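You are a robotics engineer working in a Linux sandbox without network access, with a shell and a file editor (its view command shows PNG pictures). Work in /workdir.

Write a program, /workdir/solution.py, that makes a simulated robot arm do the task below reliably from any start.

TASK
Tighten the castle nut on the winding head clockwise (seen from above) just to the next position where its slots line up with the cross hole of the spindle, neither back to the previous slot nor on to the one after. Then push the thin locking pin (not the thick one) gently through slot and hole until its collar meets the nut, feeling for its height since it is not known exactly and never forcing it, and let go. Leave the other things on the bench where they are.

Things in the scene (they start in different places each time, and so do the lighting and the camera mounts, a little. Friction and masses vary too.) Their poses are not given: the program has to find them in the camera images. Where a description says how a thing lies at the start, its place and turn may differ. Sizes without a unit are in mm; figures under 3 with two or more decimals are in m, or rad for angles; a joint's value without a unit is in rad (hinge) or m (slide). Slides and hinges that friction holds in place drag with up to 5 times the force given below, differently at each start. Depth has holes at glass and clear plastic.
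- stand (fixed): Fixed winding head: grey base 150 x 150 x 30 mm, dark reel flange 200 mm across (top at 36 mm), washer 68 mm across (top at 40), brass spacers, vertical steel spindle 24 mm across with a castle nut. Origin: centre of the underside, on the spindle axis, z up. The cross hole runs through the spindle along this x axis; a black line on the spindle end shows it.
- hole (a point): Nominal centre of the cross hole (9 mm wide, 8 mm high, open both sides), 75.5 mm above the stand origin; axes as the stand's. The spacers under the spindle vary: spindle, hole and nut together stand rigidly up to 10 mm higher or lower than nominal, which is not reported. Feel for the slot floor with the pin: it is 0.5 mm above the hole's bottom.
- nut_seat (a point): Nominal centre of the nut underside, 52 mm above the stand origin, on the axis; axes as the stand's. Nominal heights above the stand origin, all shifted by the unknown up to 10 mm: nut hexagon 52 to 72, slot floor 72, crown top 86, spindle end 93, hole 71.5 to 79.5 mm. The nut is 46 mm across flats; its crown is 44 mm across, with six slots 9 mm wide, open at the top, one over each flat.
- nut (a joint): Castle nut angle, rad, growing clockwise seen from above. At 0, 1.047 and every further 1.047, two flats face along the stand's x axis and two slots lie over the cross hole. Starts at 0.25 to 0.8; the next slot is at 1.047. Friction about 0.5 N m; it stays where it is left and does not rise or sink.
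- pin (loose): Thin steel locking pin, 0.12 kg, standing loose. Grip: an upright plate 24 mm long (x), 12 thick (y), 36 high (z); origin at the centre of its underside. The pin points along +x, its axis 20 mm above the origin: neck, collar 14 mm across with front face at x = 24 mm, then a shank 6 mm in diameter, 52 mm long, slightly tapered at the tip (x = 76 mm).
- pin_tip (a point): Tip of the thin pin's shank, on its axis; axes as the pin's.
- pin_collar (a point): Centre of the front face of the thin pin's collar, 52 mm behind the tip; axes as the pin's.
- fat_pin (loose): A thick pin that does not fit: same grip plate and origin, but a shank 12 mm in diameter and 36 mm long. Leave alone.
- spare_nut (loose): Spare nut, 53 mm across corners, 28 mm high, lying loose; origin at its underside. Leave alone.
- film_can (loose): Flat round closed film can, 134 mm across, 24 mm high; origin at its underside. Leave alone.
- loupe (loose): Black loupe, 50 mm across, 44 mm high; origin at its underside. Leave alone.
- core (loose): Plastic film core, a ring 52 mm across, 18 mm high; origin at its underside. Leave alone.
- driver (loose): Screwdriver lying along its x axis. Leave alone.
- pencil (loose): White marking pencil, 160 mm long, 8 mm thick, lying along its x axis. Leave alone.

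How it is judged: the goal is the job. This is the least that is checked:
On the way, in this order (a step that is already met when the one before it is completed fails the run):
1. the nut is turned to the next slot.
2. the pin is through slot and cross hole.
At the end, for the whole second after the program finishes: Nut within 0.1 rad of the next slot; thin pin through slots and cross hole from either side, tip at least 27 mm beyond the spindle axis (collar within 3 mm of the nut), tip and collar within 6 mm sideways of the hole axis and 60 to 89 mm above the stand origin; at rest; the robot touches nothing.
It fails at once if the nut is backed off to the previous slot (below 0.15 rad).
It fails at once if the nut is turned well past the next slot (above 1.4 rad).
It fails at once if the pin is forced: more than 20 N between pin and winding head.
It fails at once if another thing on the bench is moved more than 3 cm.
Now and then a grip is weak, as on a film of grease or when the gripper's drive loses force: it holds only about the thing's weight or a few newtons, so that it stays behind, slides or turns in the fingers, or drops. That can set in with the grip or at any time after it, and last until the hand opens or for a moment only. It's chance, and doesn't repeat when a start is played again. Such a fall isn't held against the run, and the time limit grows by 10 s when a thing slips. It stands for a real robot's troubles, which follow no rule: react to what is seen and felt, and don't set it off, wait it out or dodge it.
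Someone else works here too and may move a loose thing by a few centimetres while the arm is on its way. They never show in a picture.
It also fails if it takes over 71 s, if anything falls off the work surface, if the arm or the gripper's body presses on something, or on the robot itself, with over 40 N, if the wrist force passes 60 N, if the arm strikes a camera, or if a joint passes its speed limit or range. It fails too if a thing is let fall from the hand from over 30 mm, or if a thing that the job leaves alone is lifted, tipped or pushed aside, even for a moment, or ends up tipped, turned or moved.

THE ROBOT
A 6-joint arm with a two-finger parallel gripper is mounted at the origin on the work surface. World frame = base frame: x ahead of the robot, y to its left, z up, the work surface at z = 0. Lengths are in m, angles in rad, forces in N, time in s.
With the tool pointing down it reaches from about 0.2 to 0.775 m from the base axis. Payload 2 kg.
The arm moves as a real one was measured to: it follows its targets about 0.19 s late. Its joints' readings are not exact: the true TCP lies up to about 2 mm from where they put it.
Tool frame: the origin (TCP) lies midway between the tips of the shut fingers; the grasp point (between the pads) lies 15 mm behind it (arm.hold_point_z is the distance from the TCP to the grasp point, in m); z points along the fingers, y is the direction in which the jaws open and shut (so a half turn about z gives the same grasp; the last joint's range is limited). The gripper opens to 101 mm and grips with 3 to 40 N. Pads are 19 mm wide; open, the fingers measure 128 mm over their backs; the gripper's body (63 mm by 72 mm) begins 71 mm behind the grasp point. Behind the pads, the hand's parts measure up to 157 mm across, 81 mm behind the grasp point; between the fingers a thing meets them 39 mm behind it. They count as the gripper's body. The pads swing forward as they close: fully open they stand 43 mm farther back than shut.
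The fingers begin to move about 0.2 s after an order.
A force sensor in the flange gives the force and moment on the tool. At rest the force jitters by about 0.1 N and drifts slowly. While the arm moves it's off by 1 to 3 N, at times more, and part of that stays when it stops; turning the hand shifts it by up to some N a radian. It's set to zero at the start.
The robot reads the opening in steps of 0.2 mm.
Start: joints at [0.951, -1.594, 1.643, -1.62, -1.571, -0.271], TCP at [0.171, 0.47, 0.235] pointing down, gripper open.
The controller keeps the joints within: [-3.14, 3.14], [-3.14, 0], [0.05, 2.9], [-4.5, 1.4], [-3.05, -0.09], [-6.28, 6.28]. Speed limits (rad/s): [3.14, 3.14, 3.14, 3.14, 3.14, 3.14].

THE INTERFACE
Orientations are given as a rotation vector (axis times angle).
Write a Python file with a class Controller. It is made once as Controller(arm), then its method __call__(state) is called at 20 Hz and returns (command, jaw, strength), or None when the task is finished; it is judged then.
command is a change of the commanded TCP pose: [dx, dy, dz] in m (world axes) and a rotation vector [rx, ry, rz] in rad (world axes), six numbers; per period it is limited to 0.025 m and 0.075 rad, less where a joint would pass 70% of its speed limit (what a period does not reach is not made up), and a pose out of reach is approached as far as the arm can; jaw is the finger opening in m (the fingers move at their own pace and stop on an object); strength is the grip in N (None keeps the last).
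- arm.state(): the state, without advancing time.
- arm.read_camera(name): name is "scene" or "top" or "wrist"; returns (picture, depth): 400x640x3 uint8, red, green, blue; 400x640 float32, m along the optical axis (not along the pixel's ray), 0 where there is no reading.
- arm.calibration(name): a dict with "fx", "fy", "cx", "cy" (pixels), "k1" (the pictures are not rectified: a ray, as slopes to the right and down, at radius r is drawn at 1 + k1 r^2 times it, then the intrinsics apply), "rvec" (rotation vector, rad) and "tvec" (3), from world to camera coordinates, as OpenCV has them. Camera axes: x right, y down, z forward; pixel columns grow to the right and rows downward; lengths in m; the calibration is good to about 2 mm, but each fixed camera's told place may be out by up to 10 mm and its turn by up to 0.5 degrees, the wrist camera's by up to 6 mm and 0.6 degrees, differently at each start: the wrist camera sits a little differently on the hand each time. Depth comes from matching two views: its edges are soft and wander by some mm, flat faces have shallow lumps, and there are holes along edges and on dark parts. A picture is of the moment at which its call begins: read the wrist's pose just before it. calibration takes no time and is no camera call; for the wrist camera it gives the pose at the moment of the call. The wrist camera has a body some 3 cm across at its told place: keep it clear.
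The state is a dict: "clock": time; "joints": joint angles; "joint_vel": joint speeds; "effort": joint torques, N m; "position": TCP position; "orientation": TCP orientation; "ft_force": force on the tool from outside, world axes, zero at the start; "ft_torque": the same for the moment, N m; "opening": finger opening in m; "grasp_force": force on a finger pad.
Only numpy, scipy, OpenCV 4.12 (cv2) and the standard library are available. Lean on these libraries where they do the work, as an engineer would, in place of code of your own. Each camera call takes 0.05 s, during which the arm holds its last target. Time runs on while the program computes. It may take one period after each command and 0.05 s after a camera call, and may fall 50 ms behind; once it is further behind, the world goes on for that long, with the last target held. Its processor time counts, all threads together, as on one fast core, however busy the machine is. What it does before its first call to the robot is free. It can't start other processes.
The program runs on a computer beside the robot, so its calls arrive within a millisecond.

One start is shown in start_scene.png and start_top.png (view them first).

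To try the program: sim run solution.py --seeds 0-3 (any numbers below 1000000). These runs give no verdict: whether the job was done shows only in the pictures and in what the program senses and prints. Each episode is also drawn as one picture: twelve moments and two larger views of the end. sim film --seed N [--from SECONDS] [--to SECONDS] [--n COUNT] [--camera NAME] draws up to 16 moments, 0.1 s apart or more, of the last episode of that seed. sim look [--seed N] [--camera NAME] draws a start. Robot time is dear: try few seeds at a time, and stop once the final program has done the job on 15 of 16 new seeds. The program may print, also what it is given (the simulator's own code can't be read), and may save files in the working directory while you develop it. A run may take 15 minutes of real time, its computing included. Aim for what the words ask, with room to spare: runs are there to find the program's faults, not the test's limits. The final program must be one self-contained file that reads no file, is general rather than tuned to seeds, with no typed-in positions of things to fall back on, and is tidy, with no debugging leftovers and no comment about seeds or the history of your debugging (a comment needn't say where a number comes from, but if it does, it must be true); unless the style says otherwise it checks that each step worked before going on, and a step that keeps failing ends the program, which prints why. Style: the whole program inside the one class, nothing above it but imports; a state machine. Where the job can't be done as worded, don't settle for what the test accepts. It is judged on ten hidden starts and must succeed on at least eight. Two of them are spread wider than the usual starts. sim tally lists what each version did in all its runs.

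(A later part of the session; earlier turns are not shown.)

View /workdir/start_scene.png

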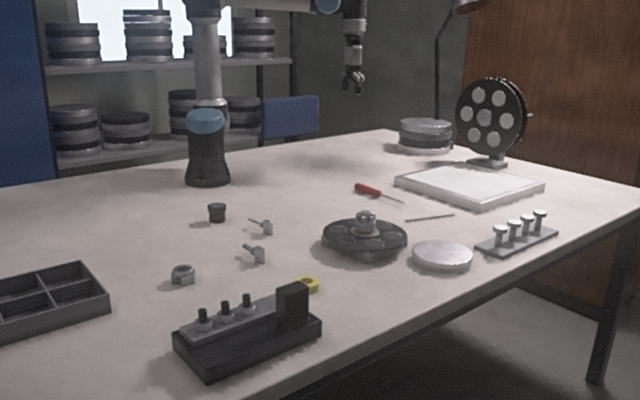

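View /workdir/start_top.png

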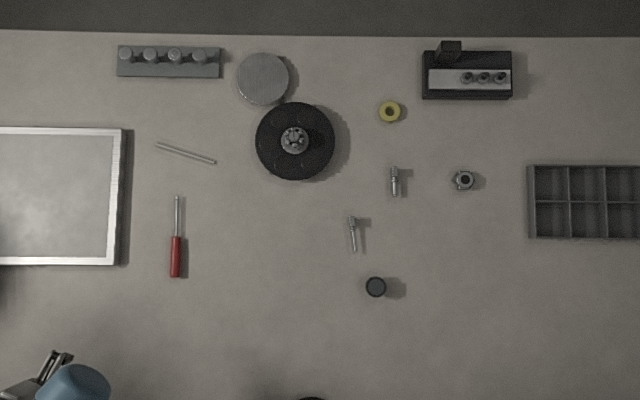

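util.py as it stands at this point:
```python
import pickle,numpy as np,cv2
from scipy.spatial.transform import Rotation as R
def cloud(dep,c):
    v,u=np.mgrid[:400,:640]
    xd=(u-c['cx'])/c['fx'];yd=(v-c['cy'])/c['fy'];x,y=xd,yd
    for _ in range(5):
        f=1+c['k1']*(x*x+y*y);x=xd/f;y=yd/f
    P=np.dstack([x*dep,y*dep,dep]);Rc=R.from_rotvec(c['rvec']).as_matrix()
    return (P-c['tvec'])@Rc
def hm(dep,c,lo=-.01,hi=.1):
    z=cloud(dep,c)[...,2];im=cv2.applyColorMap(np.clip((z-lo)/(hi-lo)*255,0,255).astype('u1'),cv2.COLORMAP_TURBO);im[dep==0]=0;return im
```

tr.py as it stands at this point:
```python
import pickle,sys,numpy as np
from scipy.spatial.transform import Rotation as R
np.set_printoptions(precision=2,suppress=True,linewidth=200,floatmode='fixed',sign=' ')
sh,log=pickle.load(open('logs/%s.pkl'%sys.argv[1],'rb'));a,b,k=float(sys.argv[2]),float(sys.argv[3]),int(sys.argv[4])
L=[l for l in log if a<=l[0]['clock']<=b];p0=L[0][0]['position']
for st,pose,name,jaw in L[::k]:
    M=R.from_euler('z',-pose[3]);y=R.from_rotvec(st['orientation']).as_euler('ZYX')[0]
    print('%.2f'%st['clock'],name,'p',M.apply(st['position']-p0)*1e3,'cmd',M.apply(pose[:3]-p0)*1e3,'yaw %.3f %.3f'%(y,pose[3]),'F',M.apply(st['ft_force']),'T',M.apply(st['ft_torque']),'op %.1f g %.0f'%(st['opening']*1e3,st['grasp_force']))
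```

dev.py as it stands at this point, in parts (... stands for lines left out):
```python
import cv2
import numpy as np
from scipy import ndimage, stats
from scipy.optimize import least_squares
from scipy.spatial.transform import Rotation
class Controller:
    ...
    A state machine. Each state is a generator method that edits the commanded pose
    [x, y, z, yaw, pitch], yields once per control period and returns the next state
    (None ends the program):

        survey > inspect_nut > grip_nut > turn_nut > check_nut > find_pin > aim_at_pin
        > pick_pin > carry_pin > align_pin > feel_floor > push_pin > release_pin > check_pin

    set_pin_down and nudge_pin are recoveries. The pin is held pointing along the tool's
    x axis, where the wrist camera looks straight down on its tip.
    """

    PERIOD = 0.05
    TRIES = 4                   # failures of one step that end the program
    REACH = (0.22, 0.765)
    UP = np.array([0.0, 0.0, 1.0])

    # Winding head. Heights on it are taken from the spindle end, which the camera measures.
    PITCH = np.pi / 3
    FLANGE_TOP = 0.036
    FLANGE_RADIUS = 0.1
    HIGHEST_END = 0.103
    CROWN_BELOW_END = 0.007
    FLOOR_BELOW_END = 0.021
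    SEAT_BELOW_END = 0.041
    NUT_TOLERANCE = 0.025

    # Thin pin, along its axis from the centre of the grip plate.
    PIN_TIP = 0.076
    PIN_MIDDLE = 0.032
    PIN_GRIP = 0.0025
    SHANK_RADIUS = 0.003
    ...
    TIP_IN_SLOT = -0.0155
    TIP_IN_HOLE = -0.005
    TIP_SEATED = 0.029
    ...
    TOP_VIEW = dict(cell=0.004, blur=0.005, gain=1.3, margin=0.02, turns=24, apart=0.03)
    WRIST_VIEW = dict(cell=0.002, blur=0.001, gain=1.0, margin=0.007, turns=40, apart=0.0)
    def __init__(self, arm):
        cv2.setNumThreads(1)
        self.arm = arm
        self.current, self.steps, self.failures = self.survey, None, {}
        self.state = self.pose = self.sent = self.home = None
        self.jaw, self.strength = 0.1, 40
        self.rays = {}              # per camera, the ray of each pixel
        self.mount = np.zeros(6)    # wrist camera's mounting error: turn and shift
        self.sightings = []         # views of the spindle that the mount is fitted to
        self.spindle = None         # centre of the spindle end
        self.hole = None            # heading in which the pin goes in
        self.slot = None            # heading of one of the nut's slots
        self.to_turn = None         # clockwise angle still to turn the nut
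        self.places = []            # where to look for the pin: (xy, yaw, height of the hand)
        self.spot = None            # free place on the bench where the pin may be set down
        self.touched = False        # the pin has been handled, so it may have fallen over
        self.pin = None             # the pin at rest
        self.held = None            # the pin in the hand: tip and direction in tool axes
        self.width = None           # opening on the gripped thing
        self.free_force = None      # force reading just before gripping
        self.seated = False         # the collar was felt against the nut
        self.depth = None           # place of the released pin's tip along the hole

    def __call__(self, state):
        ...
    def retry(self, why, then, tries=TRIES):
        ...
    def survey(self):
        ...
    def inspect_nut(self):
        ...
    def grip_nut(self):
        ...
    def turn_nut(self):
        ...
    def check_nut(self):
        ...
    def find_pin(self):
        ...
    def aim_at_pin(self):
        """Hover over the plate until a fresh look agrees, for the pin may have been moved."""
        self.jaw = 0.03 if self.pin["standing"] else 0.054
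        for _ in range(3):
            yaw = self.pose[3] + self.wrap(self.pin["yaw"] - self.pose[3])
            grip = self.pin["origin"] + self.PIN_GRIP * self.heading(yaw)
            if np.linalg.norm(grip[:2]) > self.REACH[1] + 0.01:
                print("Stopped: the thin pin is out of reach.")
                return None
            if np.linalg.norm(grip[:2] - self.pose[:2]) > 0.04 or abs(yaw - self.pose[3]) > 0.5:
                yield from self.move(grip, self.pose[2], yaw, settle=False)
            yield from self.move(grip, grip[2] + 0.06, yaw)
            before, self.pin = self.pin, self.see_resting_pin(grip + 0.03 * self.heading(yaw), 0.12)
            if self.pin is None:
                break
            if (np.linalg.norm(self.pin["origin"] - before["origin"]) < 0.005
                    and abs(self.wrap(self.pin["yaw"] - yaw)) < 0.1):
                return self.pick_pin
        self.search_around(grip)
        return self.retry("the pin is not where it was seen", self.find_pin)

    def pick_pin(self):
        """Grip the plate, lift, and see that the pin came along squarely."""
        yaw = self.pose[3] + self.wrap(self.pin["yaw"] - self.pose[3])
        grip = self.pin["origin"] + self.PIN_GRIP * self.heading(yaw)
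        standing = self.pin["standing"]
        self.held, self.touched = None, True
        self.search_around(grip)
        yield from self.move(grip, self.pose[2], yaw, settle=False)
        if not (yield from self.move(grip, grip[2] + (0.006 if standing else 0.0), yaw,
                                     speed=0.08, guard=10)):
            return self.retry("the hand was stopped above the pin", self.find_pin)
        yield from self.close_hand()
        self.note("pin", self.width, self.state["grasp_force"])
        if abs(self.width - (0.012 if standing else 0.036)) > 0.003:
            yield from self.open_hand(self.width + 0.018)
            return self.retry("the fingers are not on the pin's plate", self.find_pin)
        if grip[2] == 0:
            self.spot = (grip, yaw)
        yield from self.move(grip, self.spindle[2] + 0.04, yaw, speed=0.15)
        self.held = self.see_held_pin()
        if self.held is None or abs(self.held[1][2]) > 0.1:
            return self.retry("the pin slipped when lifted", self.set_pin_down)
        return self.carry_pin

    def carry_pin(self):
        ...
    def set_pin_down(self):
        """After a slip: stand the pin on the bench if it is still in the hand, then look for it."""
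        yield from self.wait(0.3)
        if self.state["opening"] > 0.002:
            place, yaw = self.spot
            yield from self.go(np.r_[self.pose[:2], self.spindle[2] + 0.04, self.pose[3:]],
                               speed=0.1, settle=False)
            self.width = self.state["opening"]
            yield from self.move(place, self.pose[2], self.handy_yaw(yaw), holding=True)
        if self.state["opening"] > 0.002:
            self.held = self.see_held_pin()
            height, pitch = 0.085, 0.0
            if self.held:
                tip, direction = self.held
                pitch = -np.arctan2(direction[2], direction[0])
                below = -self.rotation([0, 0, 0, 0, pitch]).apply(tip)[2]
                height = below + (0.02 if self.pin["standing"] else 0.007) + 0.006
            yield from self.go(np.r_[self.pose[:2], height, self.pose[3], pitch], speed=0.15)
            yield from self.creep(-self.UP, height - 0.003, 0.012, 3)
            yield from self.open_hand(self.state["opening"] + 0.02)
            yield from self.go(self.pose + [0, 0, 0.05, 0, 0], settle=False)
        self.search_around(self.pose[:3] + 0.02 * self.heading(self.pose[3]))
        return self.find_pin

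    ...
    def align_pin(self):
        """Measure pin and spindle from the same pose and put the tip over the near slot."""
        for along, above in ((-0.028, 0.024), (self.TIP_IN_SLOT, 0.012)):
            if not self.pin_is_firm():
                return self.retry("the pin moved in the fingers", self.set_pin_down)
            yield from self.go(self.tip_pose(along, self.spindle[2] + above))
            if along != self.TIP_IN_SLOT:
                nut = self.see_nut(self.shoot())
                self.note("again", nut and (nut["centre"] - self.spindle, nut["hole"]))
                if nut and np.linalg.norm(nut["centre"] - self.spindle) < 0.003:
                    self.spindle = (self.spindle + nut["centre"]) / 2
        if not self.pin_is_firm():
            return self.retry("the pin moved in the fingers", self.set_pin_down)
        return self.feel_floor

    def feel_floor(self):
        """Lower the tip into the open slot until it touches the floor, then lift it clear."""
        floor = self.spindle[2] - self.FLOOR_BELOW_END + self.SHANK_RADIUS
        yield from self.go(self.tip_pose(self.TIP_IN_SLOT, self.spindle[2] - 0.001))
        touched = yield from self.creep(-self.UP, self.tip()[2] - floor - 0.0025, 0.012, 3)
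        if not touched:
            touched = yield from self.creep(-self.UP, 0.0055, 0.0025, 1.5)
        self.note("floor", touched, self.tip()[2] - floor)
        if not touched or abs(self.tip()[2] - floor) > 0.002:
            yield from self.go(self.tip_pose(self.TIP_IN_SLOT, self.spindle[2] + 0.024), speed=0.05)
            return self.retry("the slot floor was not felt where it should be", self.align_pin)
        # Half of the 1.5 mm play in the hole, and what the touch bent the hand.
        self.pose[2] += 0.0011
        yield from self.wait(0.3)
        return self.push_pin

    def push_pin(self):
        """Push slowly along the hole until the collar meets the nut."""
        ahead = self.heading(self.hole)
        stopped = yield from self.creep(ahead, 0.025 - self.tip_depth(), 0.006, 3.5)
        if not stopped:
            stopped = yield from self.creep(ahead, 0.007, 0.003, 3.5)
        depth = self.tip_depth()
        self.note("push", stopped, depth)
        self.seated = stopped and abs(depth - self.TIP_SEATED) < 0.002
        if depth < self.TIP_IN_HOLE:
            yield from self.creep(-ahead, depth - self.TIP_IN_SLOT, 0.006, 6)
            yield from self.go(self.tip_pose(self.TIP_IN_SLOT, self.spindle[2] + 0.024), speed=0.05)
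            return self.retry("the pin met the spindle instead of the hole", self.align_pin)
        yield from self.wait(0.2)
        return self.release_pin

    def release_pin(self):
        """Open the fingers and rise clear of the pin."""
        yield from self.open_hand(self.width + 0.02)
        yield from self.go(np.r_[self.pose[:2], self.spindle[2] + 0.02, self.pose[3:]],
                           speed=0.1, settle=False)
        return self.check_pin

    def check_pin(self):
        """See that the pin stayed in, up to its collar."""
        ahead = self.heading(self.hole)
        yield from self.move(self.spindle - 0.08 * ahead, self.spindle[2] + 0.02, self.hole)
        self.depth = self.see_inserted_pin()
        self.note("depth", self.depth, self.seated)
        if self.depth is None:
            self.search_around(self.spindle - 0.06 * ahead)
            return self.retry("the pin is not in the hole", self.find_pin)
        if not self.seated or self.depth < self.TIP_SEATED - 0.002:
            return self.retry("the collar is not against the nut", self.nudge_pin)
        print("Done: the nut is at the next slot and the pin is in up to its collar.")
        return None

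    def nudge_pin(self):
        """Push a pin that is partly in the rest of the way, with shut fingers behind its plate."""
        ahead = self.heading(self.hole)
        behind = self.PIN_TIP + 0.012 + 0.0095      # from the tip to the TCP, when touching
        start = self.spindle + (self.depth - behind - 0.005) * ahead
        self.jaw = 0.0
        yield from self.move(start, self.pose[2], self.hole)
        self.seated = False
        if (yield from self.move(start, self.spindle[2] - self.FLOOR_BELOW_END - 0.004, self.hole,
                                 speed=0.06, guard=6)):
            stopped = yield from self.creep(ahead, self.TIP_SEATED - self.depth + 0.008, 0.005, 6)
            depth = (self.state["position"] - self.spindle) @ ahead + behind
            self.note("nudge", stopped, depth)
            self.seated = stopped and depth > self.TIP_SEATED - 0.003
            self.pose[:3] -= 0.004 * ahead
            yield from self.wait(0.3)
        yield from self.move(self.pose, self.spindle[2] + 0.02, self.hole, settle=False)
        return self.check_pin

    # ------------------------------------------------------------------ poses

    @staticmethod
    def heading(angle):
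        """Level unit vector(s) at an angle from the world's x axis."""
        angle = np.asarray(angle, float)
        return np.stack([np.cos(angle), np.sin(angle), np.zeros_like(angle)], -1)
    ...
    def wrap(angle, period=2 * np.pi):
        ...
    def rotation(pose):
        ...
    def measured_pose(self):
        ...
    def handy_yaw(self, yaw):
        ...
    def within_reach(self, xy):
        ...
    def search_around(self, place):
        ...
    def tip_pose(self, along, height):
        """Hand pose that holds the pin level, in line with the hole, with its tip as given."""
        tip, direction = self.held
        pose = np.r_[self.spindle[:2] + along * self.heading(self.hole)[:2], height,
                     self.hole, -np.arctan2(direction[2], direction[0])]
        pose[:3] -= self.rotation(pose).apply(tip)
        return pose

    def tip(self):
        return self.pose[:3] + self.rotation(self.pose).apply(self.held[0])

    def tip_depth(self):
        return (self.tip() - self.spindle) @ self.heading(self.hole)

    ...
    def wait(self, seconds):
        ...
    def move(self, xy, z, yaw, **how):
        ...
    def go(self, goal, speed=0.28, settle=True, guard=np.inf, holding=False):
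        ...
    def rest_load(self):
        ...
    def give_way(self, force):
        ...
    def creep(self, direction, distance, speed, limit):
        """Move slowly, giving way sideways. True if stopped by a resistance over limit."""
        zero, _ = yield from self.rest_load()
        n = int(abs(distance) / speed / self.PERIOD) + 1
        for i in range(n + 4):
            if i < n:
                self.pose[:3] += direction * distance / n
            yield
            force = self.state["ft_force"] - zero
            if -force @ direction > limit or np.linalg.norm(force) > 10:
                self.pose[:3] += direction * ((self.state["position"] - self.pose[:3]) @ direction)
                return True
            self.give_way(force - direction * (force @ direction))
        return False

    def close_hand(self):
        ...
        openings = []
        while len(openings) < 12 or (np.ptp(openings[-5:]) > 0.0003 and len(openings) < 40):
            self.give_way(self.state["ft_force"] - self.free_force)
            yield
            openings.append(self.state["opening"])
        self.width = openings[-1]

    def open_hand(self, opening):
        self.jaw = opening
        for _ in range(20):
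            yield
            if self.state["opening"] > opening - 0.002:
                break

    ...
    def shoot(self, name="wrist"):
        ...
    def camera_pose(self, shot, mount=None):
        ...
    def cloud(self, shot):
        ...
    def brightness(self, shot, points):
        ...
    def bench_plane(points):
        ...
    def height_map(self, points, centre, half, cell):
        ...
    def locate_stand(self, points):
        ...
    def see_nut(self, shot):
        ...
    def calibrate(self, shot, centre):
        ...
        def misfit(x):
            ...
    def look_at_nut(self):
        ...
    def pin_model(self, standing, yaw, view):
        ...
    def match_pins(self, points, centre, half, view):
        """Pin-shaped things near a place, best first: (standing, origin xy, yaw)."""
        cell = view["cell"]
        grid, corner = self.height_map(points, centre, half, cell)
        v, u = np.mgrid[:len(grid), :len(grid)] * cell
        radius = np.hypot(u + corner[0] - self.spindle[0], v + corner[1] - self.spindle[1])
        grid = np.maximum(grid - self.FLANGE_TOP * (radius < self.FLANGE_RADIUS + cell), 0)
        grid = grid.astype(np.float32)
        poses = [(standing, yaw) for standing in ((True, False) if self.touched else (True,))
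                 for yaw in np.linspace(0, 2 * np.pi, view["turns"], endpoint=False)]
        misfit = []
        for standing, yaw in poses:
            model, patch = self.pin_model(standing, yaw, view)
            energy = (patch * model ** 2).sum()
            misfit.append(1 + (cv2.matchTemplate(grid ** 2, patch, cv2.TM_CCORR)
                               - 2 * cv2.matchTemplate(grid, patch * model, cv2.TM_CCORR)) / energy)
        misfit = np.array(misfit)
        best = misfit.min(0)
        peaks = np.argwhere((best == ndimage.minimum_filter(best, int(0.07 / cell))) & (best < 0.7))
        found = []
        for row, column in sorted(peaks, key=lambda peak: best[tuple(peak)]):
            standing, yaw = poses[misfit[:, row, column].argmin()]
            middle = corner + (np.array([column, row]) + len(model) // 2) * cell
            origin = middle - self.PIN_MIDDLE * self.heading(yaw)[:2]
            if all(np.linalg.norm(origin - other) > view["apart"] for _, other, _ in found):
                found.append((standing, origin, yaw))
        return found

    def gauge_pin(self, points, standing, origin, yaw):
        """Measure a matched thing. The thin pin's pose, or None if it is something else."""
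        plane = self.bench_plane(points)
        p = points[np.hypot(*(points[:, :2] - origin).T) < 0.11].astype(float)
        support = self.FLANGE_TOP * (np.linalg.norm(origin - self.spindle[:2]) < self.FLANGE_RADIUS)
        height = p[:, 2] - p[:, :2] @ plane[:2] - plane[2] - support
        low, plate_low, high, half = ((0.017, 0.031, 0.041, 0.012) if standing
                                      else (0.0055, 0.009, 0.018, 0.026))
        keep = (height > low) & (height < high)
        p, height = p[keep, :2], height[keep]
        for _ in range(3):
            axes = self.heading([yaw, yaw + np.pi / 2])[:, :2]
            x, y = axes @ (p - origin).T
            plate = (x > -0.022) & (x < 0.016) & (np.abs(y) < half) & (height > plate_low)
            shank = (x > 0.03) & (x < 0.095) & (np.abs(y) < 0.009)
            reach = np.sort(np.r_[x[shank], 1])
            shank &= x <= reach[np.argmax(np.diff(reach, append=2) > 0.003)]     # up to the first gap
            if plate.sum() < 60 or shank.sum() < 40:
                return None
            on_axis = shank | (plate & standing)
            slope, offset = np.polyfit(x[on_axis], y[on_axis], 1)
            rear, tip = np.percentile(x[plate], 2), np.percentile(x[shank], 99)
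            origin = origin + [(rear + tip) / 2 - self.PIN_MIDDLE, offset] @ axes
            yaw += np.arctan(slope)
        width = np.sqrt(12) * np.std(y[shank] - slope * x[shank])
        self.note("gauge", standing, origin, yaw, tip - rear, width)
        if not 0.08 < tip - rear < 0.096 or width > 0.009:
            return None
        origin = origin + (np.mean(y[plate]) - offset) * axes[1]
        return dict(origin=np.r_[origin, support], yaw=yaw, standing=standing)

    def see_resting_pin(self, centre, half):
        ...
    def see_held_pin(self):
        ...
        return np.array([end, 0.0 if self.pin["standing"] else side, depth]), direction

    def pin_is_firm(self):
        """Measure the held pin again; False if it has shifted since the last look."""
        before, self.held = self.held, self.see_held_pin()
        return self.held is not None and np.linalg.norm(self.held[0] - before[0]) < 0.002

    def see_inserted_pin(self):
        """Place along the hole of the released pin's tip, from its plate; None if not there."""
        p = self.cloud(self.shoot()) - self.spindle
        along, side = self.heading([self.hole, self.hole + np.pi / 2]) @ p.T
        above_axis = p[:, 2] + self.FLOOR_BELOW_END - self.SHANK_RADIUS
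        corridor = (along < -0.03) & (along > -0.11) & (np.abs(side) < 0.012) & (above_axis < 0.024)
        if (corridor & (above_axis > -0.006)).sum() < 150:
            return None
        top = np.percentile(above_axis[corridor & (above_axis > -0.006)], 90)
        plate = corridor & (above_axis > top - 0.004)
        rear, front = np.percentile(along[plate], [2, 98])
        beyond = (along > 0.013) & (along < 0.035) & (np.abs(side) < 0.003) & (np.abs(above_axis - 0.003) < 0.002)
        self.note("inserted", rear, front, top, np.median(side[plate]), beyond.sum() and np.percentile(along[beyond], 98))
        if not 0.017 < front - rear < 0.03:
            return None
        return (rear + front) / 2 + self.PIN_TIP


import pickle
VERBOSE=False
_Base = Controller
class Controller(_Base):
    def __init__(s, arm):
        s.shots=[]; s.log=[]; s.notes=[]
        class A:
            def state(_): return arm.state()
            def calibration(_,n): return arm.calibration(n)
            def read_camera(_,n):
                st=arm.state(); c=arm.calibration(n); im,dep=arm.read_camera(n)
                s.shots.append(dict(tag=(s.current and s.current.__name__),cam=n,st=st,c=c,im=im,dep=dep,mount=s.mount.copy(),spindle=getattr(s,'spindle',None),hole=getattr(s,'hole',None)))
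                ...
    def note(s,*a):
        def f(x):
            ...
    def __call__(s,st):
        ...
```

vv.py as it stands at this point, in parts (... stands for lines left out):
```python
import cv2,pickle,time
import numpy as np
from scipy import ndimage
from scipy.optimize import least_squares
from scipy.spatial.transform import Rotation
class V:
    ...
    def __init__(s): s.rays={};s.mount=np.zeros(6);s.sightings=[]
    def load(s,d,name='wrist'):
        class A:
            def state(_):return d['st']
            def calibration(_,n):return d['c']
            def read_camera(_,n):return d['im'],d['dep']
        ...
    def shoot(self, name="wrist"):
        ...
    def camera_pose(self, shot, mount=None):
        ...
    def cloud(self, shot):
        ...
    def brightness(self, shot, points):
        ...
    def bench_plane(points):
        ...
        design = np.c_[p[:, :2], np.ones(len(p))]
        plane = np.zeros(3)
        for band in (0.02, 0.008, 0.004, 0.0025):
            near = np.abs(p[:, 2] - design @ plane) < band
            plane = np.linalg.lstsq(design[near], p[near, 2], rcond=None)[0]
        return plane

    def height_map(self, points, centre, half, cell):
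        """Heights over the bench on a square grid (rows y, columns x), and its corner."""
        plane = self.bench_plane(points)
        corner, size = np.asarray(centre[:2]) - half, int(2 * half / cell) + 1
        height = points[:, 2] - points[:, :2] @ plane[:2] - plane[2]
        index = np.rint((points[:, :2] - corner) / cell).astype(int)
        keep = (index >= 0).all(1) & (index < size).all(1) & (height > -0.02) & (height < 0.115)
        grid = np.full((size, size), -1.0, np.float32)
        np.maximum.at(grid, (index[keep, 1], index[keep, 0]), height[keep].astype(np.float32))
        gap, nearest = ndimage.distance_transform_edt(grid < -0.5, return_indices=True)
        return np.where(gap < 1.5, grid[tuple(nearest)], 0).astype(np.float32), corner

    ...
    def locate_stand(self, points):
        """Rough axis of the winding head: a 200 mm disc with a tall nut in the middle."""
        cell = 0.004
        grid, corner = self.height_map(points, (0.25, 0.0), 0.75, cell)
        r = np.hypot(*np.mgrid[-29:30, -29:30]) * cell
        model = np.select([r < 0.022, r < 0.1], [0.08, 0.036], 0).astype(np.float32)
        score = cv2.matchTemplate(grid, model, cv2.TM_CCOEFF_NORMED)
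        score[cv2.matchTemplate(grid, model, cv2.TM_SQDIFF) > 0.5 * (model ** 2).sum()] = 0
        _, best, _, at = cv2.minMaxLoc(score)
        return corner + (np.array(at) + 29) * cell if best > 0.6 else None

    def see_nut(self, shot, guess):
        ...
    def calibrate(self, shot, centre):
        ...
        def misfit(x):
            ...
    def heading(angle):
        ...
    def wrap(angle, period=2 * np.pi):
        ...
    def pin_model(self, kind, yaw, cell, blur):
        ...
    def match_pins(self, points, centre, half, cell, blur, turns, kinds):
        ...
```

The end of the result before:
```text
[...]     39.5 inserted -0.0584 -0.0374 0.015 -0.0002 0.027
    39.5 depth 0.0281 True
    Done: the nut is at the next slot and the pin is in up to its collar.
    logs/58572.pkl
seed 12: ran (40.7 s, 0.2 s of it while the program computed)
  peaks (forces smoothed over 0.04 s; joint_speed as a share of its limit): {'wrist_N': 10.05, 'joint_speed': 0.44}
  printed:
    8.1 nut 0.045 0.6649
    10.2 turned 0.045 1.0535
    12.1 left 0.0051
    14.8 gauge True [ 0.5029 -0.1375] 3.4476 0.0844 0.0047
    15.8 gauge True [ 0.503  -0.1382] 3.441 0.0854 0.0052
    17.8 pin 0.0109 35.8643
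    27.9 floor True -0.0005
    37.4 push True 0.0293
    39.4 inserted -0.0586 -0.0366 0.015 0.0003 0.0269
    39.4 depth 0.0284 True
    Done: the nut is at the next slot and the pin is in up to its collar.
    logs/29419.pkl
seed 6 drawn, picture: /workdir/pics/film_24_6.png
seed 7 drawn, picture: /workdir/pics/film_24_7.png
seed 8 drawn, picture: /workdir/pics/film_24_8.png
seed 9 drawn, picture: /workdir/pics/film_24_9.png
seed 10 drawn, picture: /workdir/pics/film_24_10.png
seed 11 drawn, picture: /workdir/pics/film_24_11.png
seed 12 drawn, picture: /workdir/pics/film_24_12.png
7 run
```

```bash
cd /workdir; cat > inj.part <<'E'

_Dbg = Controller
class Controller(_Dbg):
    def __call__(s, st):
        r = super().__call__(st)
        if r is None: return r
        c, jaw, k = r
        if not hasattr(s,'t0'): s.t0={}; s.over=set()
        n = s.current.__name__; s.t0.setdefault(n, st['clock'])
        for i,(state, delay, kind) in enumerate(FAULTS):
            if state in s.t0 and st['clock'] > s.t0[state]+delay and i not in s.over:
                dt = st['clock']-s.t0[state]-delay
                if jaw > 0.005: s.over.add(i)
                elif kind == 'weak': k = 3
                elif kind == 'drop':
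                    if dt < 0.5: jaw = 0.02
                    else: s.over.add(i)
                elif kind == 'loose': jaw = 0.0128
        return c, jaw, k
E
cat > inj.sh <<'E'
# inj.sh seed "faults"
( cat main.part vis.part dbg.part inj.part; echo "FAULTS=$2" ) > inj_$1.py; echo "== $2"; sim run inj_$1.py --seeds $1
E
bash inj.sh 13 "[('turn_nut',0.3,'weak'),('carry_pin',1.5,'drop')]"; bash inj.sh 14 "[('carry_pin',1.0,'weak')]"; bash inj.sh 15 "[('feel_floor',2.6,'drop')]";  bash inj.sh 16 "[('push_pin',2.5,'loose')]"
```

```text
== [('turn_nut',0.3,'weak'),('carry_pin',1.5,'drop')]
seed 13: ran (61.62 s, 0.27 s of it while the program computed)
  peaks (forces smoothed over 0.04 s; joint_speed as a share of its limit): {'wrist_N': 9.69, 'joint_speed': 0.45}; upsets: ['pin was moved 32 mm at 3.6 s']
  printed:
    8.4 nut 0.045 0.2745
    9.0 turned 0.0483 0.385
    10.8 left 0.1565
    10.8 s: the slots are not over the hole; trying again.
    13.6 nut 0.0451 0.1565
    14.5 turned 0.0451 0.7201
    16.3 left 0.0203
    18.9 gauge True [ 0.5093 -0.2227] 3.7758 0.0856 0.0047
    20.3 gauge True [ 0.5096 -0.2237] 3.772 0.085 0.0052
    22.6 pin 0.0119 4.0511
    23.8 s: the pin slipped when lifted; trying again.
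    24.9 gauge True [ 0.5101 -0.224 ] 3.7451 0.083 0.0045
    26.0 gauge True [ 0.5097 -0.2237] 3.7631 0.0861 0.0046
    28.1 pin 0.0109 36.1792
    31.8 s: the pin slipped on the way; trying again.
    32.9 gauge False [0.4268 0.008 ] 1.9312 0.0942 0.0073
    36.6 gauge False [0.4244 0.003 ] 1.8743 0.0854 0.0059
    37.2 gauge False [0.4247 0.0032] 1.8742 0.0854 0.0058
    39.3 pin 0.0344 35.5279
    49.1 floor True -0.001
    58.4 push True 0.0289
    60.3 inserted -0.0584 -0.037 0.0151 -0.0005 0.0258
    60.3 depth 0.0283 True
    Done: the nut is at the next slot and the pin is in up to its collar.
    logs/45868.pkl
seed 13 drawn, picture: /workdir/pics/film_25_13.png
1 run
== [('carry_pin',1.0,'weak')]
seed 14: ran (57.98 s, 0.23 s of it while the program computed)
  peaks (forces smoothed over 0.04 s; joint_speed as a share of its limit): {'wrist_N': 15.63, 'joint_speed': 0.47}
  printed:
    8.5 nut 0.045 0.4893
    10.2 turned 0.045 0.9921
    12.1 left 0.0109
    14.5 gauge True [ 0.5456 -0.1015] 3.446 0.0858 0.0046
    15.5 gauge True [ 0.5458 -0.102 ] 3.4443 0.0856 0.0055
    17.5 pin 0.0109 36.0984
    23.0 s: the pin moved in the fingers; trying again.
    31.3 gauge True [ 0.5455 -0.1021] 3.4544 0.0839 0.0045
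    32.4 gauge True [ 0.5457 -0.1028] 3.4393 0.0859 0.0051
    34.5 pin 0.0109 36.1172
    45.1 floor True -0.0003
    54.7 push True 0.0297
    56.6 inserted -0.0585 -0.0362 0.0148 0.0004 0.0259
    56.6 depth 0.0286 True
    Done: the nut is at the next slot and the pin is in up to its collar.
    logs/37936.pkl
seed 14 drawn, picture: /workdir/pics/film_26_14.png
1 run
== [('feel_floor',2.6,'drop')]
seed 15: ran (66.58 s, 0.28 s of it while the program computed)
  peaks (forces smoothed over 0.04 s; joint_speed as a share of its limit): {'wrist_N': 11.96, 'joint_speed': 0.43}
  printed:
    8.6 nut 0.045 0.7213
    10.9 turned 0.045 0.9077
    12.8 left 0.002
    15.0 gauge True [ 0.527 -0.125] 3.6325 0.0703 0.0098
    15.0 gauge True [ 0.591  -0.1501] 3.5271 0.0855 0.0049
    16.5 gauge True [ 0.5925 -0.1496] 3.5309 0.086 0.0051
    18.6 pin 0.0111 30.8378
    28.0 floor True 0.0007
    30.0 push True -0.0076
    33.1 s: the pin met the spindle instead of the hole; trying again.
    33.1 s: the pin moved in the fingers; trying again.
    40.7 gauge True [ 0.596  -0.1486] 3.5078 0.0858 0.0046
    41.9 gauge True [ 0.5953 -0.1489] 3.5122 0.0855 0.005
    43.9 pin 0.0109 36.5024
    53.8 floor True -0.0003
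    63.3 push True 0.0292
    65.2 inserted -0.0578 -0.0372 0.0151 -0.0001 0.0267
    65.2 depth 0.0285 True
    Done: the nut is at the next slot and the pin is in up to its collar.
    logs/46129.pkl
seed 15 drawn, picture: /workdir/pics/film_27_15.png
1 run
== [('push_pin',2.5,'loose')]
seed 16: ran (68.25 s, 1.45 s of it while the program computed)
  peaks (forces smoothed over 0.04 s; joint_speed as a share of its limit): {'wrist_N': 8.98, 'joint_speed': 0.68}; upsets: ['pin was moved 20 mm at 2.4 s']
  printed:
    8.7 nut 0.045 0.7808
    11.2 turned 0.045 0.7338
    13.0 left 0.0028
    15.6 gauge True [ 0.7119 -0.0338] 3.7196 0.0846 0.0044
    16.6 gauge True [ 0.712  -0.0339] 3.7247 0.0859 0.0048
    18.6 pin 0.0109 37.5572
    28.7 floor True -0.0004
    32.1 push True 0.0006
    33.8 inserted -0.0921 -0.0306 -0.0008 -0.0002 0
    33.8 depth None False
    33.8 s: the pin is not in the hole; trying again.
    34.7 gauge True [0.5778 0.0481] 2.7022 0.0752 0.0145
    34.7 gauge True [0.5015 0.0597] 3.6397 0.1027 0.0159
    34.7 gauge True [ 0.4577 -0.0844] 5.6803 0.1026 0.016
    36.0 gauge True [ 0.5249 -0.1788] 3.0772 0.0717 0.0107
    37.7 s: the thin pin is not to be seen; trying again.
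    45.5 gauge True [0.5785 0.0497] 2.8371 0.1024 0.0163
    52.1 s: the thin pin is not to be seen; trying again.
    54.6 resync [0.0005 0.0025 0.     0.0077 0.    ]
    60.1 gauge True [0.5899 0.0403] 2.6688 0.1009 0.0153
    66.8 gauge True [0.5826 0.0467] 5.33 0.099 0.0162
    Stopped: the thin pin is not to be seen (3 times).
    logs/41981.pkl
seed 16 drawn, picture: /workdir/pics/film_28_16.png
1 run
```

```bash
cd /workdir; cat > shots.py <<'E'
from util import *
import sys
o=[]
for a in sys.argv[1:]:
    k,t=a.split(':');sh,log=pickle.load(open('logs/%s.pkl'%k,'rb'));s=min([x for x in sh if x['cam']=='wrist'],key=lambda s:abs(s['st']['clock']-float(t)))
    o.append(np.hstack([cv2.resize(x[:300,140:500],None,fx=1.6,fy=1.6) for x in (s['im'][...,::-1],hm(s['dep'],s['c'],0,.11))]))
cv2.imwrite('m.png',np.vstack(o))
E
python3 shots.py 41981:33.8 46129:33.1 45868:32.9; python3 tr.py 41981 31 32.6 2; python3 tr.py 45868 31 32 2
```

View /workdir/m.png

```text
31.00 push_pin p [ 0.00  0.00  0.00] cmd [ 1.45 -0.00  0.09] yaw -0.180 -0.180 F [-3.79  1.04 -1.01] T [ 0.04  0.17 -0.11] op 10.9 g 37
31.10 push_pin p [ 0.60  0.00 -0.00] cmd [ 2.04 -0.00  0.09] yaw -0.180 -0.180 F [-3.82  1.35 -0.95] T [ 0.05  0.17 -0.11] op 10.9 g 37
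31.20 push_pin p [ 1.20 -0.00  0.01] cmd [ 2.64 -0.00  0.09] yaw -0.180 -0.180 F [-4.25  1.36 -0.97] T [ 0.05  0.18 -0.12] op 10.9 g 37
31.30 push_pin p [ 1.77  0.01  0.00] cmd [ 3.23 -0.00  0.09] yaw -0.180 -0.180 F [-4.15  1.29 -1.12] T [ 0.05  0.19 -0.12] op 10.9 g 37
31.40 push_pin p [ 2.38 -0.00  0.01] cmd [ 3.83 -0.00  0.09] yaw -0.180 -0.180 F [-4.16  1.29 -0.82] T [ 0.06  0.19 -0.11] op 10.9 g 37
31.50 push_pin p [ 2.96  0.00  0.00] cmd [ 4.42 -0.00  0.09] yaw -0.180 -0.180 F [-3.84  1.59 -1.24] T [ 0.07  0.17 -0.11] op 10.9 g 37
31.60 push_pin p [ 3.56  0.01 -0.00] cmd [ 5.02 -0.00  0.09] yaw -0.180 -0.180 F [-3.94  1.61 -0.81] T [ 0.06  0.18 -0.12] op 10.9 g 37
31.70 push_pin p [ 4.17  0.01 -0.00] cmd [ 5.62 -0.00  0.09] yaw -0.180 -0.180 F [-3.79  1.62 -0.90] T [ 0.07  0.17 -0.11] op 10.9 g 37
31.80 push_pin p [ 4.82  0.00  0.05] cmd [ 6.21 -0.00  0.09] yaw -0.180 -0.180 F [-3.65  1.35  0.54] T [ 0.05  0.17 -0.12] op 12.8 g 0
31.90 push_pin p [ 5.47 -0.02  0.10] cmd [ 6.81 -0.00  0.09] yaw -0.180 -0.180 F [-3.66  1.58  0.37] T [ 0.06  0.17 -0.11] op 12.8 g 0
32.00 push_pin p [ 5.86  0.01 -0.02] cmd [ 7.40 -0.00  0.09] yaw -0.180 -0.180 F [-5.46  1.29 -0.54] T [ 0.05  0.75 -0.10] op 12.8 g 1
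32.10 push_pin p [ 6.37  0.01 -0.03] cmd [ 8.00 -0.00  0.09] yaw -0.180 -0.180 F [-7.08  1.60  1.76] T [ 0.05  1.16 -0.12] op 12.9 g 1
32.20 push_pin p [ 6.81  0.02 -0.09] cmd [ 6.57 -0.00  0.09] yaw -0.180 -0.180 F [-7.68  1.01  1.50] T [ 0.03  1.46 -0.11] op 12.9 g 2
32.30 push_pin p [ 6.75 -0.01 -0.09] cmd [ 6.57 -0.00  0.09] yaw -0.180 -0.180 F [-6.90  1.23  1.25] T [ 0.03  1.14 -0.12] op 12.9 g 2
32.40 release_pin p [ 6.56 -0.02 -0.01] cmd [ 6.57 -0.00  0.09] yaw -0.180 -0.180 F [-5.81  1.11  0.71] T [ 0.01  0.82 -0.11] op 12.9 g 2
32.50 release_pin p [ 6.46 -0.02  0.01] cmd [ 6.57 -0.00  0.09] yaw -0.180 -0.180 F [-5.49  1.14  0.24] T [ 0.01  0.67 -0.11] op 12.9 g 2
32.60 release_pin p [ 6.54  0.00  0.06] cmd [ 6.57 -0.00  0.09] yaw -0.180 -0.180 F [-3.88  1.26  0.48] T [ 0.05  0.17 -0.10] op 17.9 g 0
31.01 carry_pin p [ 0.00  0.00  0.00] cmd [-35.44  19.37   0.05] yaw -1.242 -0.949 F [ 2.50  4.75 -0.87] T [ 0.02  0.02 -0.15] op 10.9 g 36
31.11 carry_pin p [-14.56  10.57  -0.01] cmd [-46.31  33.25   0.05] yaw -1.112 -0.829 F [ 2.62  4.22 -0.70] T [ 0.02  0.02 -0.14] op 10.9 g 36
31.21 carry_pin p [-26.14  23.96   0.05] cmd [-53.76  48.73   0.05] yaw -0.985 -0.716 F [ 2.84  3.89 -0.48] T [ 0.01 -0.00 -0.15] op 16.0 g 0
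31.31 carry_pin p [-34.64  38.98   0.09] cmd [-57.93  64.64   0.05] yaw -0.864 -0.614 F [ 2.99  4.20  0.13] T [ 0.02  0.02 -0.14] op 20.1 g 0
31.41 carry_pin p [-40.28  54.63   0.07] cmd [-59.30  79.90   0.05] yaw -0.751 -0.522 F [ 2.26  3.45 -0.74] T [ 0.03  0.00 -0.14] op 20.1 g 0
31.51 carry_pin p [-43.54  69.91   0.06] cmd [-58.58  93.61   0.05] yaw -0.646 -0.443 F [ 2.92  3.74 -0.25] T [ 0.04  0.00 -0.11] op 20.1 g 0
31.61 carry_pin p [-45.12  84.00   0.08] cmd [-56.65 105.03   0.05] yaw -0.552 -0.378 F [ 3.49  2.57  0.16] T [ 0.04  0.01 -0.09] op 20.1 g 0
31.71 carry_pin p [-45.90  96.24   0.08] cmd [-54.39 113.65   0.05] yaw -0.471 -0.330 F [ 2.85  2.77 -0.28] T [ 0.04  0.01 -0.09] op 8.7 g 0
31.81 set_pin_down p [-49.97 104.64   0.05] cmd [-54.39 113.65   0.05] yaw -0.403 -0.330 F [ 2.59  3.52 -0.16] T [ 0.06  0.03 -0.10] op 0.0 g 0
31.91 set_pin_down p [-52.64 110.12   0.06] cmd [-54.39 113.65   0.05] yaw -0.360 -0.330 F [ 1.90  3.06  0.54] T [ 0.06  0.04 -0.10] op -0.0 g 0
```

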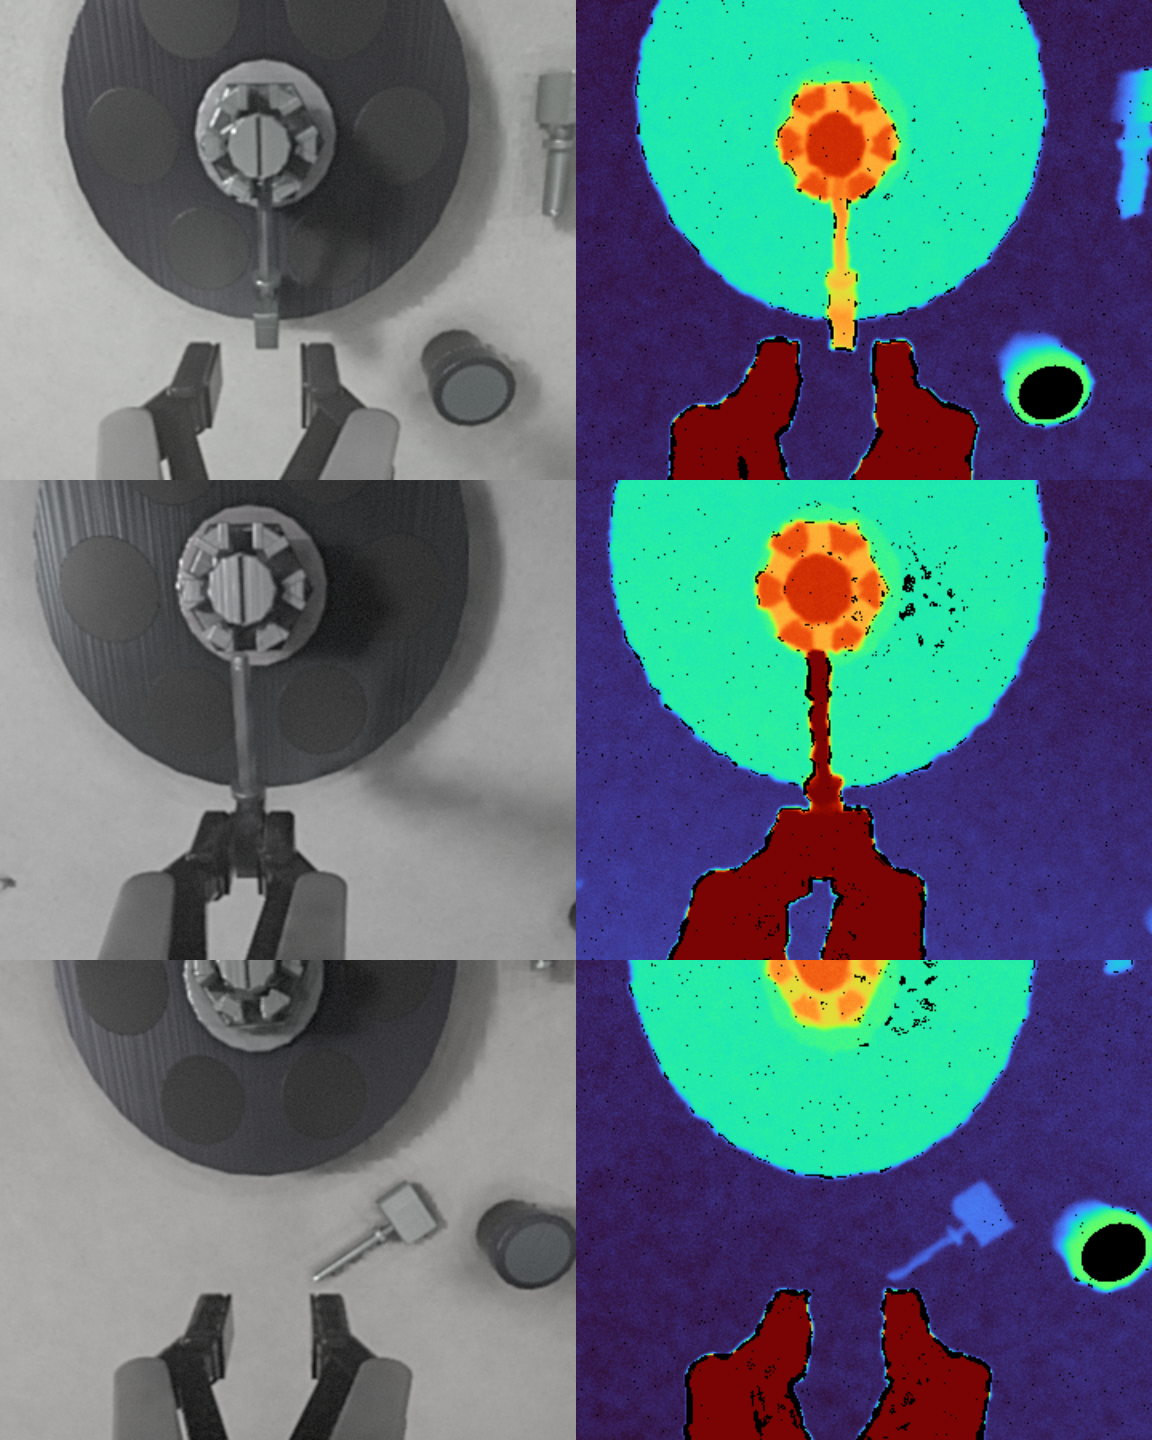

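```bash
cd /workdir; python3 - <<'E'
s=open('vis.part').read()
a=s.index("    def see_inserted_pin")
s=s[:a]+'''    def see_inserted_pin(self):
        """A released pin that rests in the near slot: how deep its tip is, and its sag, or None."""
        p = self.cloud(self.shoot()) - self.slot_edge()
        along, side = self.heading([self.hole, self.hole + np.pi / 2]) @ p.T
        up = p[:, 2]
        behind = ((along < -0.005) & (along > -0.095) & (np.abs(side) < 0.012) & (up < 0.024)
                  & (up + self.slot_edge()[2] > self.FLANGE_TOP + 0.012))
        # The pin pivots on the slot's edge: the right sag puts most points on its upper faces.
        sags = np.arange(-0.03, 0.6, 0.005)[:, None]
        x = along[behind] * np.cos(sags) + up[behind] * np.sin(sags)
        z = up[behind] * np.cos(sags) - along[behind] * np.sin(sags)
        best = sum(np.exp(-((z - face) / 0.001) ** 2).sum(1) for face in (0.0025, 0.016)).argmax()
        plate = x[best, np.abs(z[best] - 0.016) < 0.003]
        if len(plate) > 150:
            rear, front = np.percentile(plate, [2, 98])
            self.note("inserted", rear, front, sags[best, 0], len(plate))
            if 0.017 < front - rear < 0.028:
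                return (rear + front) / 2 + self.PIN_TIP - self.NUT_FLAT, sags[best, 0]
        # The plate has rolled aside: go by the tip that shows beyond the nut.
        beyond = ((along > 2 * self.NUT_FLAT) & (along < 0.06) & (np.abs(side) < 0.003)
                  & (np.abs(up - 0.003) < 0.002))
        if beyond.sum() > 10:
            return np.percentile(along[beyond], 98) + 0.002 - self.NUT_FLAT, 0.0
        return None
'''
s=s.replace("def height_map(self, points, centre, half, cell):","def height_map(self, points, centre, half, cell, fill=1.5):").replace("gap < 1.5","gap < fill").replace("0.75, cell)","0.75, cell, fill=10)")
s=s.replace('''        grid = grid.astype(np.float32)
''','''        grid = (grid * (radius > self.WASHER_RADIUS)).astype(np.float32)
''')
s=s.replace('''        keep = (height > low) & (height < high)
''','''        keep = ((height > low) & (height < high)
                & (np.hypot(*(p[:, :2] - self.spindle[:2]).T) > self.WASHER_RADIUS))
''')
open('vis.part','w').write(s)

s=open('main.part').read()
a=s.index("    def check_pin");b=s.index("    # ------------------------------------------------------------------ poses")
s=s[:a]+'''    def check_pin(self):
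        """See that the pin stayed in, up to its collar."""
        ahead = self.heading(self.hole)
        yield from self.move(self.spindle - 0.08 * ahead, self.spindle[2] + 0.02, self.hole)
        self.inserted = self.see_inserted_pin()
        self.note("depth", self.inserted, self.seated)
        if self.inserted is None:
            self.search_around(self.spindle - 0.09 * ahead)
            return self.retry("the pin is not in the hole", self.find_pin)
        if self.inserted[0] < self.TIP_SEATED - (0.002 if self.seated else 0.0008):
            return self.retry("the collar is not against the nut", self.regrip_pin)
        print("Done: the nut is at the next slot and the pin is in up to its collar.")
        return None

    def regrip_pin(self):
        """Take a pin that hangs partly in the head by its plate again, and level it."""
        depth, sag = self.inserted
        self.jaw, self.seated = 0.032, False
        self.pin["standing"] = True
        self.held = (np.array([self.PIN_TIP - self.PIN_GRIP, 0, -0.014]), np.array([1.0, 0, 0]))
        turn = self.rotation([0, 0, 0, self.hole, -sag])
        tip = self.slot_edge() + turn.apply([depth + self.NUT_FLAT, 0, 0])
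        grip = np.r_[tip - turn.apply(self.held[0]), self.hole, -sag]
        yield from self.go(grip + np.r_[turn.apply([0, 0, -0.045]), 0, 0])
        if not (yield from self.go(grip, speed=0.06, guard=8)):
            return self.retry("the hand was stopped above the pin", self.release_pin)
        yield from self.close_hand()
        if not self.grips_plate():
            return self.retry("the pin is not gripped firmly by its plate", self.release_pin)
        level = self.tip_pose(depth, self.slot_edge()[2] + 0.0006)
        if not (yield from self.go(level, speed=0.02, guard=8)):
            return self.retry("the pin cannot be levelled", self.release_pin)
        return self.push_pin

'''+s[b:]
s=s.replace("set_pin_down and nudge_pin","set_pin_down and regrip_pin")
s=s.replace("        self.depth = None           # place of the released pin's tip along the hole\n","        self.inserted = None        # the released pin: place of its tip along the hole, and sag\n")
s=s.replace("    HIGHEST_END =","    WASHER_RADIUS = 0.034\n    NUT_FLAT = 0.023\n    HIGHEST_END =")
s=s.replace('''    def tip(self):''','''    def slot_edge(self):
        """Where the pin's axis is when it rests on the outer edge of the near slot's floor."""
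        return (self.spindle - self.NUT_FLAT * self.heading(self.hole)
                + (self.SHANK_RADIUS - self.FLOOR_BELOW_END) * self.UP)

    def tip(self):''')
s=s.replace("floor = self.spindle[2] - self.FLOOR_BELOW_END + self.SHANK_RADIUS","floor = self.slot_edge()[2]")
s=s.replace('''        if abs(self.width - (0.012 if standing else 0.036)) > 0.003:
            yield from self.open_hand(self.width + 0.018)
            return self.retry("the fingers are not on the pin's plate", self.find_pin)
''','''        if not self.grips_plate():
            yield from self.open_hand(self.jaw_for_pin())
            return self.retry("the pin is not gripped firmly by its plate", self.find_pin)
''')
s=s.replace('''self.jaw = 0.03 if self.pin["standing"] else 0.054''','self.jaw = self.jaw_for_pin()')
s=s.replace('''    def open_hand(''','''    def plate_width(self):
        return 0.012 if self.pin["standing"] else 0.036

    def jaw_for_pin(self):
        return self.plate_width() + 0.016

    def grips_plate(self):
        return (abs(self.width - self.plate_width()) < 0.003
                and self.state["grasp_force"] > self.strength / 3)

    def open_hand(''')
s=s.replace('''        yield from self.wait(0.3)
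        if self.state["opening"] > 0.002:
            place''','''        yield from self.wait(0.3)
        if self.state["opening"] < 0.002 and abs(self.pose[3] - self.hole) < 0.05:
            return self.release_pin     # lost at the head, where it may hang in the slot
        if self.state["opening"] > 0.002:
            place''')
s=s.replace("yield from self.open_hand(self.width + 0.02)\n        yield from self.go(np.r_[self.pose[:2], self.spindle[2] + 0.02, self.pose[3:]],","yield from self.open_hand(self.jaw_for_pin() + 0.004)\n        yield from self.go(np.r_[self.pose[:2], self.spindle[2] + 0.02, self.pose[3:]],")
s=s.replace("- self.spindle) < 0.003","- self.spindle) < 0.005")
s=s.replace('''            yield from self.creep(-ahead, depth - self.TIP_IN_SLOT, 0.006, 6)''','''            yield from self.creep(-ahead, max(depth - self.TIP_IN_SLOT, 0), 0.006, 6)''').replace("int(abs(distance) / speed","int(abs(distance) / speed")
s=s.replace("ahead, 0.025 - self.tip_depth(), 0.006, 3.5)","ahead, max(0.025 - self.tip_depth(), 0), 0.006, 3.5)").replace("ahead, 0.007, 0.003, 3.5)","ahead, self.TIP_SEATED + 0.003 - self.tip_depth(), 0.003, 3.5)")
open('main.part','w').write(s)
E
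cat > t5.py <<'E'
from vv import *
import glob
exec(open('main.part').read()+open('vis.part').read())
class C(Controller):
    load=V.load
    def note(s,*a):print(np.round(a[1:],4),end=' ')
for f in glob.glob('logs/*.pkl'):
    sh,log=pickle.load(open(f,'rb'))
    for d in sh:
        if d['tag']=='check_pin':
            v=C(None);v.load(d);v.mount,v.spindle,v.hole=d['mount'],d['spindle'],d['hole'];print(f,v.see_inserted_pin())
E
python3 t5.py
bash inj.sh 16 "[('push_pin',2.5,'loose')]"; bash inj.sh 17 "[('align_pin',1.2,'drop')]"; bash inj.sh 18 "[('push_pin',0.5,'loose')]"
```

```text
[-3.42e-02 -1.24e-02  8.50e-02  4.56e+02] logs/92818.pkl (np.float64(0.02968448382535354), np.float64(0.08500000000000002))
[-3.49e-02 -1.27e-02  8.00e-02  4.44e+02] logs/6446.pkl (np.float64(0.02918792994689877), np.float64(0.08000000000000002))
[-3.48e-02 -1.22e-02  8.00e-02  4.70e+02] logs/84080.pkl (np.float64(0.02949997674396461), np.float64(0.08000000000000002))
[-3.40e-02 -1.26e-02  8.50e-02  4.53e+02] logs/69216.pkl (np.float64(0.02971572012130764), np.float64(0.08500000000000002))
[-3.50e-02 -1.28e-02  7.00e-02  4.36e+02] logs/67454.pkl (np.float64(0.029137674864686547), np.float64(0.07000000000000002))
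[-3.46e-02 -1.21e-02  7.50e-02  4.60e+02] logs/99874.pkl (np.float64(0.029673319727920693), np.float64(0.07500000000000002))
[-3.44e-02 -1.34e-02  7.00e-02  4.40e+02] logs/45868.pkl (np.float64(0.029119181832869122), np.float64(0.07000000000000002))
[-3.48e-02 -1.27e-02  7.00e-02  4.67e+02] logs/29419.pkl (np.float64(0.029274927355805454), np.float64(0.07000000000000002))
[-3.46e-02 -1.35e-02  7.00e-02  4.31e+02] logs/58572.pkl (np.float64(0.028948986975649994), np.float64(0.07000000000000002))
[-7.41e-02 -5.21e-02  3.00e-01  2.50e+02] logs/41981.pkl (np.float64(-0.010081814042701816), np.float64(0.30000000000000004))
[-3.49e-02 -1.22e-02  8.50e-02  4.59e+02] logs/37936.pkl (np.float64(0.02944922784296026), np.float64(0.08500000000000002))
[-3.41e-02 -1.33e-02  7.50e-02  4.63e+02] logs/46129.pkl (np.float64(0.029296674777919585), np.float64(0.07500000000000002))
== [('push_pin',2.5,'loose')]
seed 16: ran (49.27 s, 0.22 s of it while the program computed)
  peaks (forces smoothed over 0.04 s; joint_speed as a share of its limit): {'wrist_N': 9.05, 'joint_speed': 0.44}; upsets: ['pin was moved 20 mm at 2.4 s']
  printed:
    8.7 nut 0.045 0.7857
    11.2 turned 0.045 0.733
    13.0 left -0.0024
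    15.6 gauge True [ 0.7127 -0.0334] 3.7101 0.0852 0.0045
    16.6 gauge True [ 0.7114 -0.0346] 3.7192 0.0847 0.0045
    18.7 pin 0.0109 37.1611
    28.8 floor True -0.0004
    32.2 push True 0.0002
    33.9 inserted -0.0719 -0.0493 0.23 302
    33.9 depth [-0.0076, 0.23] False
    33.9 s: the collar is not against the nut; trying again.
    45.9 push True 0.0306
    47.9 inserted -0.035 -0.0125 0.07 439
    47.9 depth [0.0293, 0.07] True
    Done: the nut is at the next slot and the pin is in up to its collar.
    logs/41981.pkl
seed 16 drawn, picture: /workdir/pics/film_29_16.png
1 run
== [('align_pin',1.2,'drop')]
seed 17: ran (71.76 s, 1.46 s of it while the program computed)
  peaks (forces smoothed over 0.04 s; joint_speed as a share of its limit): {'wrist_N': 6.87, 'joint_speed': 0.69}
  printed:
    8.4 nut 0.045 0.5954
    10.4 turned 0.045 0.6619
    12.3 left -0.0235
    16.4 gauge True [ 0.5502 -0.1222] 2.6739 0.0867 0.0051
    17.4 gauge True [ 0.5496 -0.122 ] 2.6814 0.0859 0.0049
    19.4 pin 0.0109 36.317
    25.9 s: the pin moved in the fingers; trying again.
    30.9 gauge True [ 0.4904 -0.1937] 3.4177 0.0726 0.011
    30.9 gauge True [0.7032 0.0105] 3.9333 0.0989 0.0161
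    34.0 s: the thin pin is not to be seen; trying again.
    41.7 resync [0.0057 0.0131 0.0022 0.043  0.    ]
    51.4 s: the thin pin is not to be seen; trying again.
    61.0 resync [0.0057 0.0131 0.0022 0.043  0.    ]
    logs/50888.pkl
    70.3 gauge True [0.7002 0.006 ] 3.8963 0.1034 0.0161
    Stopped: the thin pin is not to be seen (3 times).
    logs/50888.pkl
seed 17 drawn, picture: /workdir/pics/film_30_17.png
1 run
== [('push_pin',0.5,'loose')]
seed 18: ran (58.64 s, 0.19 s of it while the program computed)
  peaks (forces smoothed over 0.04 s; joint_speed as a share of its limit): {'wrist_N': 9.14, 'joint_speed': 0.43}; upsets: ['pin was moved 35 mm at 13.1 s']
  printed:
    7.7 nut 0.045 0.4835
    9.4 turned 0.045 0.8622
    11.3 left 0.0062
    14.7 gauge True [ 0.5702 -0.0923] 2.7097 0.0863 0.0051
    15.7 gauge True [ 0.5704 -0.0924] 2.7102 0.0854 0.005
    17.7 pin 0.0109 36.5903
    28.3 floor True 0.0
    38.6 push False 0.032
    40.5 inserted -0.0808 -0.0593 0.37 207
    40.5 depth [-0.0171, 0.37] False
    40.5 s: the collar is not against the nut; trying again.
    55.3 push False 0.032
    57.3 inserted -0.0357 -0.0131 0.07 463
    57.3 depth [0.0286, 0.07] False
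    Done: the nut is at the next slot and the pin is in up to its collar.
    logs/54064.pkl
seed 18 drawn, picture: /workdir/pics/film_31_18.png
1 run
```

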